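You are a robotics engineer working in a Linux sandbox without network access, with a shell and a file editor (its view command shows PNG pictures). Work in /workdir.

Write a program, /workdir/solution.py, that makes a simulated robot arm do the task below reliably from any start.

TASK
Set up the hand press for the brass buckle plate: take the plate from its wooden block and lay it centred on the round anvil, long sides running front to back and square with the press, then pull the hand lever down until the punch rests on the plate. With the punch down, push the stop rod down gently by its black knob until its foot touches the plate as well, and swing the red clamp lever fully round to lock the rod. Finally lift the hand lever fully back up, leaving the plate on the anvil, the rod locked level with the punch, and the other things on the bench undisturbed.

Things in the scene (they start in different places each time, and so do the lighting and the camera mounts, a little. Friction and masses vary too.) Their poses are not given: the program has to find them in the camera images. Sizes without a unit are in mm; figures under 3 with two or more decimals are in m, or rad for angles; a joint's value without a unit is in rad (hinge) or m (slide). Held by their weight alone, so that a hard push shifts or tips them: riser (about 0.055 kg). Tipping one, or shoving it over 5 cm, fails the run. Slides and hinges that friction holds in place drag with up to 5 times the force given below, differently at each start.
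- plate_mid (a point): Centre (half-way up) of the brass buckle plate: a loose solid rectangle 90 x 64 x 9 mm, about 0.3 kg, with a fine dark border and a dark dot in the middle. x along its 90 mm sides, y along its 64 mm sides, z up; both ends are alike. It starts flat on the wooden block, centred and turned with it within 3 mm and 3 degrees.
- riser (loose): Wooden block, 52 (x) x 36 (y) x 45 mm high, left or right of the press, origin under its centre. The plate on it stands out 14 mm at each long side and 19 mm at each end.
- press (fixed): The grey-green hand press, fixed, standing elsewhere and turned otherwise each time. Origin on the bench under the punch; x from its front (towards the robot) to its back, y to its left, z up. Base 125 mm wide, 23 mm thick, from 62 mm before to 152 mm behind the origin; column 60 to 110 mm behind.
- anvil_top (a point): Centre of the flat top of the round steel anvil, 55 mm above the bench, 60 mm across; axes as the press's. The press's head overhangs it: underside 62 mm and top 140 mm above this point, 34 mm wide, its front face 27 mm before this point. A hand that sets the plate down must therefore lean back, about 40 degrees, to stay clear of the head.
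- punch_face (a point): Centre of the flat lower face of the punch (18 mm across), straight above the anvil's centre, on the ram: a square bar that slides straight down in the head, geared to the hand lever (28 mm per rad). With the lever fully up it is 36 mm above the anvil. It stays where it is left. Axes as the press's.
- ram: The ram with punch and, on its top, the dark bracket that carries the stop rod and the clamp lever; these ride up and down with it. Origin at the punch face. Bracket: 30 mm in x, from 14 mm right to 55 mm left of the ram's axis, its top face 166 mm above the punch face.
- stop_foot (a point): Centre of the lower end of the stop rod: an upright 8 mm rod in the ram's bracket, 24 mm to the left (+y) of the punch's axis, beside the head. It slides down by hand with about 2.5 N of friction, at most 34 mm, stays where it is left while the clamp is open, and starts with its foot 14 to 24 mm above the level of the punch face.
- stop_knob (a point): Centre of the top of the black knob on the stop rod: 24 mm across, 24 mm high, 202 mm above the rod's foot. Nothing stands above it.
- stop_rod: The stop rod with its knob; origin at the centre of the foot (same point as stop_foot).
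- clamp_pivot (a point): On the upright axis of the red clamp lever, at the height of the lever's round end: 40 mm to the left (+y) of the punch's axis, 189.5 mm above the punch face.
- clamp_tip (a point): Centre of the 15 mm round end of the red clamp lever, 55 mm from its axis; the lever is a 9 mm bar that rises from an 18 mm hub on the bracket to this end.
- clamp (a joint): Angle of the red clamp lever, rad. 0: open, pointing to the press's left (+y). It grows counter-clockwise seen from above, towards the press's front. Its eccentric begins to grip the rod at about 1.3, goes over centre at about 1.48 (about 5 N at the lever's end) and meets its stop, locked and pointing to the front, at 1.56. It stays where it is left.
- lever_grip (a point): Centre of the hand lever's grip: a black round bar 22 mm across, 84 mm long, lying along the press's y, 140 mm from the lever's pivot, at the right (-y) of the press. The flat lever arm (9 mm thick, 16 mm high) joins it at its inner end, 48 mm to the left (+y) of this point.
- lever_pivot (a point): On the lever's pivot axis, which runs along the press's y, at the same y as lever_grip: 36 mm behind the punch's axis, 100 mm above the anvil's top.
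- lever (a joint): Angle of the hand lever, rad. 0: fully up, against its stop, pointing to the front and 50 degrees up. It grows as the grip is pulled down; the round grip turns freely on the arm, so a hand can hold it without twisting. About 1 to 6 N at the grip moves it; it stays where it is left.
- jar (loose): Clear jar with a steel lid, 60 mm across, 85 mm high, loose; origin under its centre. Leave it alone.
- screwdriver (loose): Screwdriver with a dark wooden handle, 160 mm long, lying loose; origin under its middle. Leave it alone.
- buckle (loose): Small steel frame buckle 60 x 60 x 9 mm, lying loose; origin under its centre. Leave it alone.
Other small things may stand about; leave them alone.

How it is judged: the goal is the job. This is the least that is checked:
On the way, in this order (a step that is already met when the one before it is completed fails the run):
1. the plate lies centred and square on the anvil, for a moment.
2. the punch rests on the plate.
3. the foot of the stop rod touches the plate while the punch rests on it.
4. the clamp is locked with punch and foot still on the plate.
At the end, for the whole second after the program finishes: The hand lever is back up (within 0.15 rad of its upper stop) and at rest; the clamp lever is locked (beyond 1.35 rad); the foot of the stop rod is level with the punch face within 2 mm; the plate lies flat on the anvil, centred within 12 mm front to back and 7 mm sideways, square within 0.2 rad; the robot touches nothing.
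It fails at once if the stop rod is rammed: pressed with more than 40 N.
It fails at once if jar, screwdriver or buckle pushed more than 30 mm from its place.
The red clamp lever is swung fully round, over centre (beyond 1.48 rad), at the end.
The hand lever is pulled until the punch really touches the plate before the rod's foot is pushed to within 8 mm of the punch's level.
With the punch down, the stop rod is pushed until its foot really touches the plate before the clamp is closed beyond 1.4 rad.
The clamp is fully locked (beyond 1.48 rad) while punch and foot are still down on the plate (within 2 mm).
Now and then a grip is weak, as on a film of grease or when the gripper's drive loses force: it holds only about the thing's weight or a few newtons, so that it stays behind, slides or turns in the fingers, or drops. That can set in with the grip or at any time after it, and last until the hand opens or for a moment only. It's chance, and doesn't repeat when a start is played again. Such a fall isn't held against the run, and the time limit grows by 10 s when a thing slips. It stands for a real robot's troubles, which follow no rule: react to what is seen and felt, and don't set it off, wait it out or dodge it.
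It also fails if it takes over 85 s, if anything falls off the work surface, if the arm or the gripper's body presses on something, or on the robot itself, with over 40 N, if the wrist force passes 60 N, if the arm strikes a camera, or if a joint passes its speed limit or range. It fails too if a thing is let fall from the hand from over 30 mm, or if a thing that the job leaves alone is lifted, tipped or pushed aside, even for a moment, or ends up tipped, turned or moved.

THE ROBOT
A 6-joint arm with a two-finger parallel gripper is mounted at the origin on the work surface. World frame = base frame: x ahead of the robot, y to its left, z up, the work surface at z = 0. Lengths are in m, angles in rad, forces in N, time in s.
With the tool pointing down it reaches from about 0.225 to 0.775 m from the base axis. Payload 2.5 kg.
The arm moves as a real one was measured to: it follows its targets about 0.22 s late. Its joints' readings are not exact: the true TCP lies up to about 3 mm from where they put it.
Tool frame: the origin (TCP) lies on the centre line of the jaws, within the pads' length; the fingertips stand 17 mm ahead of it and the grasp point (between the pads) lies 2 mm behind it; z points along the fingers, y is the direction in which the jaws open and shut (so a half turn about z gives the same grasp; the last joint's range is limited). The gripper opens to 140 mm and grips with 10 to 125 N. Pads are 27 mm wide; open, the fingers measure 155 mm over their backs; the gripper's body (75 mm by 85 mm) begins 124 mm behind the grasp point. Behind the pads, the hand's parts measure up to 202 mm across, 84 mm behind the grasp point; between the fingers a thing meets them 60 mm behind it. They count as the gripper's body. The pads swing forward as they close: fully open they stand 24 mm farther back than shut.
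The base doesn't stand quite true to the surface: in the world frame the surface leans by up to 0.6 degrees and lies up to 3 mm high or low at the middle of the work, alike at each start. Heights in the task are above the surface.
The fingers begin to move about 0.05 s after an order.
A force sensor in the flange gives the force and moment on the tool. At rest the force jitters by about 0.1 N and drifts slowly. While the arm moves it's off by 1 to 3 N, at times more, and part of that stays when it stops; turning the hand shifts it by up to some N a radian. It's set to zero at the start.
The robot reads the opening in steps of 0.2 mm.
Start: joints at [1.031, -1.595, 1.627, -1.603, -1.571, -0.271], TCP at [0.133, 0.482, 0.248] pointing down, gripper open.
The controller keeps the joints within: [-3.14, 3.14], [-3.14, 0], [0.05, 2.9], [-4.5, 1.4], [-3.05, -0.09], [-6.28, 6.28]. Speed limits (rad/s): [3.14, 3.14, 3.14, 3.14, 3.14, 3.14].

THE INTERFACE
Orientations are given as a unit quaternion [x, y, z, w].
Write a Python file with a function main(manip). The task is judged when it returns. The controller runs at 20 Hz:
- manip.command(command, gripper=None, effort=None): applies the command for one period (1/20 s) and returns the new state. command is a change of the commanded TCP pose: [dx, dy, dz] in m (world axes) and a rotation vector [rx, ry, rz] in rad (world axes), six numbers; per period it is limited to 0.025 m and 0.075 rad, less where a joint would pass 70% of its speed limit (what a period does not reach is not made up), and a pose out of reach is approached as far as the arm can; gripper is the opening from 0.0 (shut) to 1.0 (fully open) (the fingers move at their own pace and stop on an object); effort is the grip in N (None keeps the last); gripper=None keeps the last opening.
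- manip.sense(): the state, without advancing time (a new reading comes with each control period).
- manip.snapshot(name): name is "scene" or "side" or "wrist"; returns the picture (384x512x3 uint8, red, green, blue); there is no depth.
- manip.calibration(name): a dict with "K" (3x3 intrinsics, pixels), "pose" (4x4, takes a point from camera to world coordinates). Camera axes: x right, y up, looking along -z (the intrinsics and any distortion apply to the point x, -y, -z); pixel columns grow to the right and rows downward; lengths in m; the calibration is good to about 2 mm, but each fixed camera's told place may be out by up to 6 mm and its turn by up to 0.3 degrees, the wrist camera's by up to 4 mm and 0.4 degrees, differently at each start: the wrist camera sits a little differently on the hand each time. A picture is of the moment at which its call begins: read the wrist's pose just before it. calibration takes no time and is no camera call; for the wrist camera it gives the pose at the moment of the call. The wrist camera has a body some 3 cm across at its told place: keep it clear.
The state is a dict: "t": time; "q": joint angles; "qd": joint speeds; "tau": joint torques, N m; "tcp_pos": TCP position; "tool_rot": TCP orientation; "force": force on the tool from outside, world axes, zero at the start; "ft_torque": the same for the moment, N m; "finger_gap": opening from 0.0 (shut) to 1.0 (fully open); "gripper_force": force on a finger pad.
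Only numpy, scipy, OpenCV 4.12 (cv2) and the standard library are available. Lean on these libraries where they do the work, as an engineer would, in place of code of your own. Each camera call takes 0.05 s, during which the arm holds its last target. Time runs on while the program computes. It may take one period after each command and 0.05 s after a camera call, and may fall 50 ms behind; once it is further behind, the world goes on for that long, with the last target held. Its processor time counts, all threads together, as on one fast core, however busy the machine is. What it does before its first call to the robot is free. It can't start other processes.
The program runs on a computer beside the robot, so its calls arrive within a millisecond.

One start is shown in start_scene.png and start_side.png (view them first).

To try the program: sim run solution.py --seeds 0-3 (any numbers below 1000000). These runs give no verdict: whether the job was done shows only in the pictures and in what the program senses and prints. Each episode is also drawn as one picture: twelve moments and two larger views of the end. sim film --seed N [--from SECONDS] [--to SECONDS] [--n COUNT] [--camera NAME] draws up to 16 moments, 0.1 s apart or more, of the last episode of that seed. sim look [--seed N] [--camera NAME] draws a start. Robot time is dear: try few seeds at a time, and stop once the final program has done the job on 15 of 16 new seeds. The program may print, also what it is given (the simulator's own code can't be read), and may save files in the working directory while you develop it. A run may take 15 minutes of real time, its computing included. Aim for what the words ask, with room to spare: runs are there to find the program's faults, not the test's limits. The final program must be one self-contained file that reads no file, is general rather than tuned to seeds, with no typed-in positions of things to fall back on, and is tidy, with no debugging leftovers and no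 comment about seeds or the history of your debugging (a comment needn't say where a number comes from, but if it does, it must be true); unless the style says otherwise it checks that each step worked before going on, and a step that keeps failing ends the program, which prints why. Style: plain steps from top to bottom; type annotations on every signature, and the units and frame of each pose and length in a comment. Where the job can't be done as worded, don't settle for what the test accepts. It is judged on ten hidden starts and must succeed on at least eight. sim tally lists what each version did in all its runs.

View /workdir/start_scene.png

View /workdir/start_side.png

```bash
cd /workdir; ls -la; sim --help; sim run --help; sim look --help; sim film --help; nproc; python3 -V; python3 -c "import scipy, numpy; print(scipy.__version__, numpy.__version__)"
```

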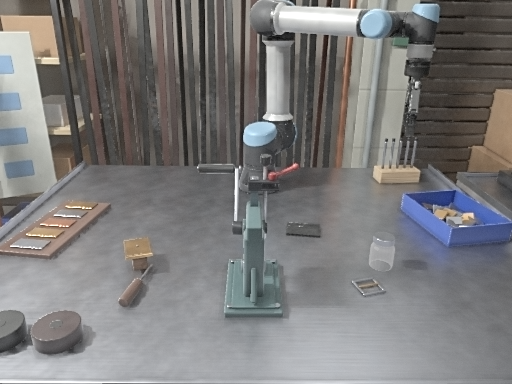

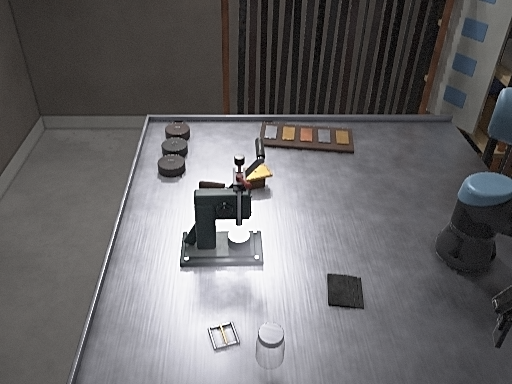

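```text
total 536
drwxr-xr-x  3 agent agent   4096 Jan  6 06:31 .
drwxr-xr-x 23 root  root    4096 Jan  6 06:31 ..
drwxr-xr-x  2 agent agent   4096 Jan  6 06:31 pics
-rw-r--r--  1 agent agent 262707 Jan  1  1970 start_scene.png
-rw-r--r--  1 agent agent 268346 Jan  1  1970 start_side.png
usage: sim [-h] {run,look,film,tally} ...

positional arguments:
  {run,look,film,tally}

options:
  -h, --help            show this help message and exit
usage: sim run [-h] [--seeds SEEDS] [--film] program

positional arguments:
  program

options:
  -h, --help     show this help message and exit
  --seeds SEEDS
  --film
usage: sim look [-h] [--seed SEED] [--camera CAMERA]

options:
  -h, --help       show this help message and exit
  --seed SEED
  --camera CAMERA
usage: sim film [-h] [--seed SEED] [--from START] [--to STOP] [--n N]
                [--camera CAMERA]

options:
  -h, --help       show this help message and exit
  --seed SEED
  --from START
  --to STOP
  --n N
  --camera CAMERA
4
Python 3.13.15
1.16.1 2.3.5
```

```bash
cd /workdir; for s in 0 1 2; do sim look --seed $s; done; sim look --seed 0 --camera wrist; ls pics; sim tally
```

```text
picture: /workdir/pics/look_1.png
picture: /workdir/pics/look_2.png
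picture: /workdir/pics/look_3.png
picture: /workdir/pics/look_4.png
look_1.png
look_2.png
look_3.png
look_4.png
no runs yet
```

View /workdir/pics/look_1.png

View /workdir/pics/look_2.png

View /workdir/pics/look_3.png

View /workdir/pics/look_4.png

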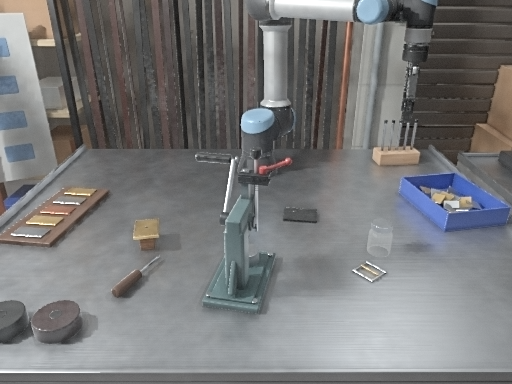

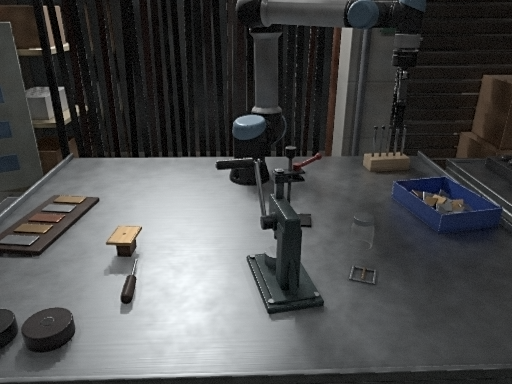

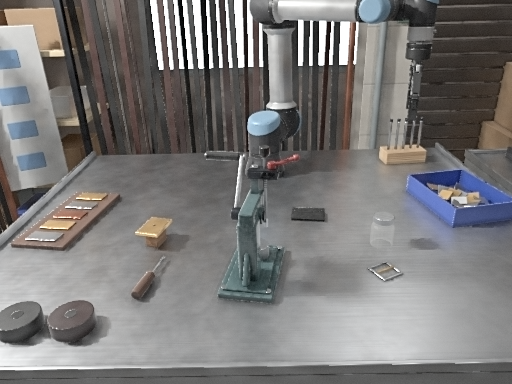

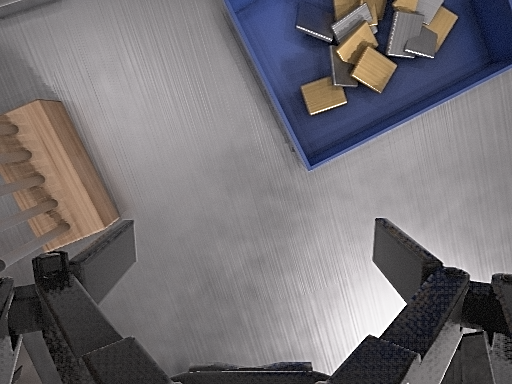

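```bash
mkdir -p /workdir/dev; cd /workdir; cat > dev/p0.py <<'E'
import numpy as np, pickle, time, os
def main(manip):
    np.set_printoptions(precision=4, suppress=True)
    s=manip.sense(); print(s)
    d={'s':s}
    for n in ('scene','side','wrist'):
        c=manip.calibration(n); print(n,c); d[n]=(c,manip.snapshot(n))
    print(os.getcwd())
    pickle.dump(d,open('/workdir/dev/p0_%d.pkl'%(time.time()*1000),'wb'))
E
sim run dev/p0.py --seeds 0; ls dev . pics
```

```bash
cd /workdir; for s in 3 4 5 6 7 8 9 10 11 12 13 14; do sim look --seed $s; done >/dev/null; ls pics; python3 -c "
import cv2,numpy as np,glob
fs=sorted(glob.glob('pics/look_*.png'),key=lambda f:int(f.split('_')[1][:-4]))[4:]
im=[cv2.imread(f) for f in fs]
cv2.imwrite('dev/m.png',np.vstack([np.hstack(im[i:i+3]) for i in range(0,12,3)]))"
```

```text
seed 0: ran (1.45 s)
  peaks (forces smoothed over 0.04 s; joint_speed as a share of its limit): {'wrist_N': 0.03, 'joint_speed': 0.0}
  printed:
    {'t': 0.0, 'q': array([ 1.0307, -1.5945,  1.6272, -1.6035, -1.5708, -0.2713]), 'qd': array([ 0.0005, -0.0001, -0.0006,  0.0002, -0.    , -0.0001]), 'tau': array([ -0.2206, -22.283 , -23.7208,  -2.6568,  -0.0135,   0.0032]), 'tcp_pos': array([0.1328, 0.4821, 0.2482]), 'tool_rot': array([0.7955, 0.606 , 0.    , 0.    ]), 'force': array([0., 0., 0.]), 'ft_torque': array([-0.    , -0.0006,  0.0003]), 'gripper_force': 0.0, 'finger_gap': 0.9997499999999999}
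    scene {'K': array([[417.4669,   0.    , 258.6522],
           [  0.    , 417.4669, 194.3529],
           [  0.    ,   0.    ,   1.    ]]), 'pose': array([[ 0.0068, -0.4258,  0.9048,  1.4657],
           [ 1.    , -0.001 , -0.008 , -0.005 ],
           [ 0.0043,  0.9048,  0.4258,  0.6091],
           [ 0.    ,  0.    ,  0.    ,  1.    ]])}
    side {'K': array([[476.1744,   0.    , 252.507 ],
           [  0.    , 476.1744, 188.0022],
           [  0.    ,   0.    ,   1.    ]]), 'pose': array([[-0.9993,  0.0016,  0.0384,  0.6354],
           [ 0.0295, -0.6072,  0.794 ,  0.8972],
           [ 0.0246,  0.7945,  0.6067,  0.8882],
           [ 0.    ,  0.    ,  0.    ,  1.    ]])}
    wrist {'K': array([[354.2281,   0.    , 259.2795],
           [  0.    , 354.2281, 191.5292],
           [  0.    ,   0.    ,   1.    ]]), 'pose': array([[ 0.9641,  0.2598,  0.0546,  0.1554],
           [-0.2655,  0.9429,  0.2012,  0.549 ],
           [ 0.0008, -0.2085,  0.978 ,  0.455 ],
           [ 0.    ,  0.    ,  0.    ,  1.    ]])}
    /workdir
1 run
.:
dev
pics
start_scene.png
start_side.png

dev:
p0.py
p0_1799217139754.pkl

pics:
look_1.png
look_2.png
look_3.png
look_4.png
```

```text
look_1.png
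look_10.png
look_11.png
look_12.png
look_13.png
look_14.png
look_15.png
look_16.png
look_2.png
look_3.png
look_4.png
look_5.png
look_6.png
look_7.png
look_8.png
look_9.png
```

View /workdir/dev/m.png

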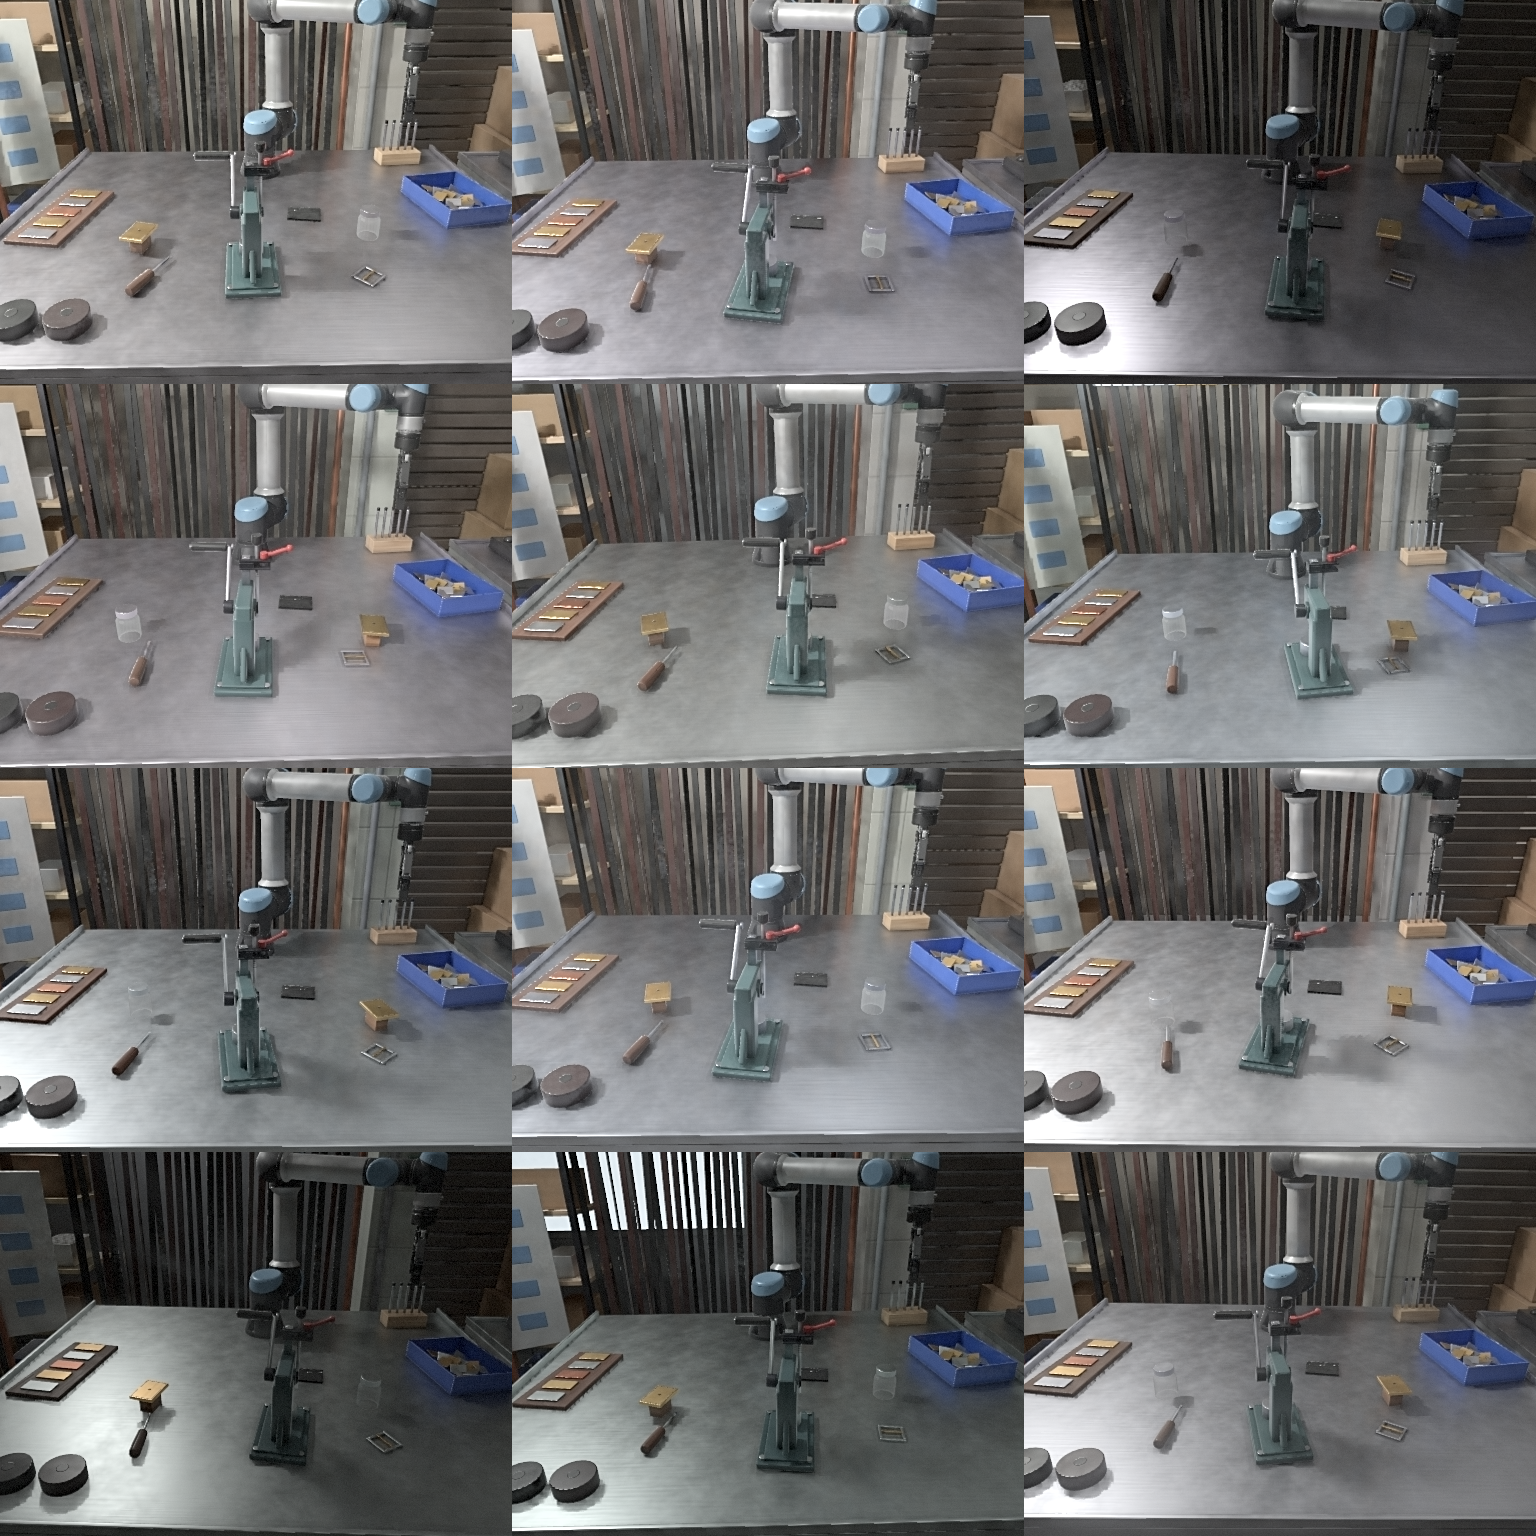

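```bash
cd /workdir; cat > dev/p1.py <<'E'
import numpy as np, pickle, time, os
from scipy.spatial.transform import Rotation as R
def hand(yaw,lean,roll=0):
    return R.from_euler('z',yaw)*R.from_euler('y',-lean)*R.from_euler('x',np.pi)*R.from_euler('z',roll)
def main(manip):
    np.set_printoptions(precision=4, suppress=True)
    s=manip.sense(); P=s['tcp_pos'].copy(); Q=R.from_quat(s['tool_rot'])
    shots=[]; log=[]
    def shot(n):
        s=manip.sense(); c=manip.calibration(n); shots.append((n,c,manip.snapshot(n),s))
    def move(p,q,T,g=None,wait=10):
        nonlocal P,Q
        p0,q0=P.copy(),Q; rv=(q*q0.inv()).as_rotvec(); n=int(T*20)
        for i in range(1,n+1+wait):
            u=min(1,i/n); u=u*u*(3-2*u)
            p1=p0+(np.array(p)-p0)*u; q1=R.from_rotvec(rv*u)*q0
            s=manip.command(np.r_[p1-P,(q1*Q.inv()).as_rotvec()],g); P,Q=p1,q1
            log.append((s,P.copy(),Q.as_quat()))
        print(round(s['t'],2),s['tcp_pos']-P,(R.from_quat(s['tool_rot'])*Q.inv()).as_rotvec(),s['q'],s['force'])
    for n in ('scene','side','wrist'): shot(n)
    d=np.radians
    move([.50,.28,.16],hand(0,d(45)),2.2); shot('wrist')
    move([.50,.16,.22],hand(d(-35),d(50)),1.4); shot('wrist')
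    move([.48,0,.22],hand(0,d(50)),1.4); shot('wrist')
    move([.50,0,.10],hand(0,d(45)),1.,g=64/140); shot('wrist')
    move([.50,-.16,.22],hand(d(35),d(50)),1.4,g=0); shot('wrist')
    move([.50,-.28,.16],hand(0,d(45)),1.4,g=1); shot('wrist'); shot('scene'); shot('side')
    pickle.dump((shots,log),open('/workdir/dev/p1_%d.pkl'%(time.time()*1000),'wb'))
E
sim run dev/p1.py --seeds 0-1; cat > dev/show.py <<'E'
import sys,pickle,cv2,numpy as np
sh=pickle.load(open(sys.argv[1],'rb'))[0]
im=[x[2][:,:,::-1] for x in sh][int(sys.argv[2]):int(sys.argv[3])]
while len(im)%3: im.append(im[0]*0)
cv2.imwrite(sys.argv[4],np.vstack([np.hstack(im[i:i+3]) for i in range(0,len(im),3)]))
E
i=0; for f in dev/p1_*.pkl; do python3 dev/show.py $f 3 9 dev/m$i.png; i=$((i+1)); done
```

```text
seed 0: ran (13.65 s)
  peaks (forces smoothed over 0.04 s; joint_speed as a share of its limit): {'wrist_N': 0.82, 'joint_speed': 0.52}
  printed:
    2.85 [-0.0002  0.0001  0.    ] [-0.0003  0.0004  0.0007] [ 0.4534 -1.5714  2.3089 -3.0401 -1.8853  0.3312] [ 4.9467 -8.4557  6.6313]
    4.8 [ 0.      0.0002 -0.0001] [0.0001 0.0001 0.0008] [ 0.4779 -1.6171  2.1701 -2.629  -2.3164  0.8868] [  3.9266 -11.9652   7.0576]
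    6.75 [ 0.      0.0001 -0.0001] [ 0.      0.0003 -0.0009] [-0.6214 -2.1956  2.5805 -2.7254 -1.1092 -0.4308] [ 4.8803 -7.552   7.568 ]
    8.3 [-0.     -0.      0.0003] [ 0.     -0.0002  0.    ] [-0.5219 -1.7488  2.684  -3.2203 -1.2104 -0.3862] [ 5.4387 -8.3138  7.1841]
    10.25 [ 0.      0.0002 -0.0002] [-0.0001  0.0002 -0.0008] [-1.1219 -1.7252  2.0746 -1.7312 -0.7136 -1.8185] [ 3.0203 -4.2975  7.4275]
    12.2 [-0.      0.0002  0.0001] [ 0.0001 -0.0001  0.0008] [-1.1582 -1.6763  2.3084 -2.5837 -0.8658 -1.0174] [ 5.6727 -8.053   6.7883]
seed 1: ran (13.65 s)
  peaks (forces smoothed over 0.04 s; joint_speed as a share of its limit): {'wrist_N': 0.82, 'joint_speed': 0.52}
  printed:
    2.85 [-0.0002  0.0001  0.    ] [-0.0003  0.0004  0.0007] [ 0.4534 -1.5714  2.3088 -3.0402 -1.8853  0.3312] [-9.9994  0.7926 -4.133 ]
    4.8 [ 0.      0.0002 -0.0001] [0.0001 0.0001 0.0008] [ 0.4779 -1.6171  2.1701 -2.629  -2.3164  0.8868] [-11.3993   5.3967  -4.568 ]
    6.75 [ 0.      0.0001 -0.0001] [ 0.      0.0003 -0.0009] [-0.6214 -2.1955  2.5805 -2.7254 -1.1092 -0.4308] [-9.295   0.9318 -4.5801]
    8.3 [-0.     -0.      0.0003] [ 0.     -0.0002 -0.    ] [-0.5219 -1.7488  2.684  -3.2203 -1.2104 -0.3862] [-9.8272  0.3911 -3.312 ]
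    10.25 [ 0.      0.0002 -0.0002] [-0.0001  0.0002 -0.0008] [-1.1219 -1.7252  2.0745 -1.7312 -0.7136 -1.8185] [-5.375  -2.365  -4.8487]
    12.2 [0.     0.0002 0.0001] [ 0.0001 -0.0001  0.0008] [-1.1582 -1.6762  2.3084 -2.5837 -0.8658 -1.0174] [-9.4916  0.5606 -4.1483]
seed 0 drawn, picture: /workdir/pics/film_3_0.png
seed 1 drawn, picture: /workdir/pics/film_3_1.png
2 run
```

View /workdir/dev/m0.png

View /workdir/dev/m1.png

View /workdir/pics/film_3_0.png

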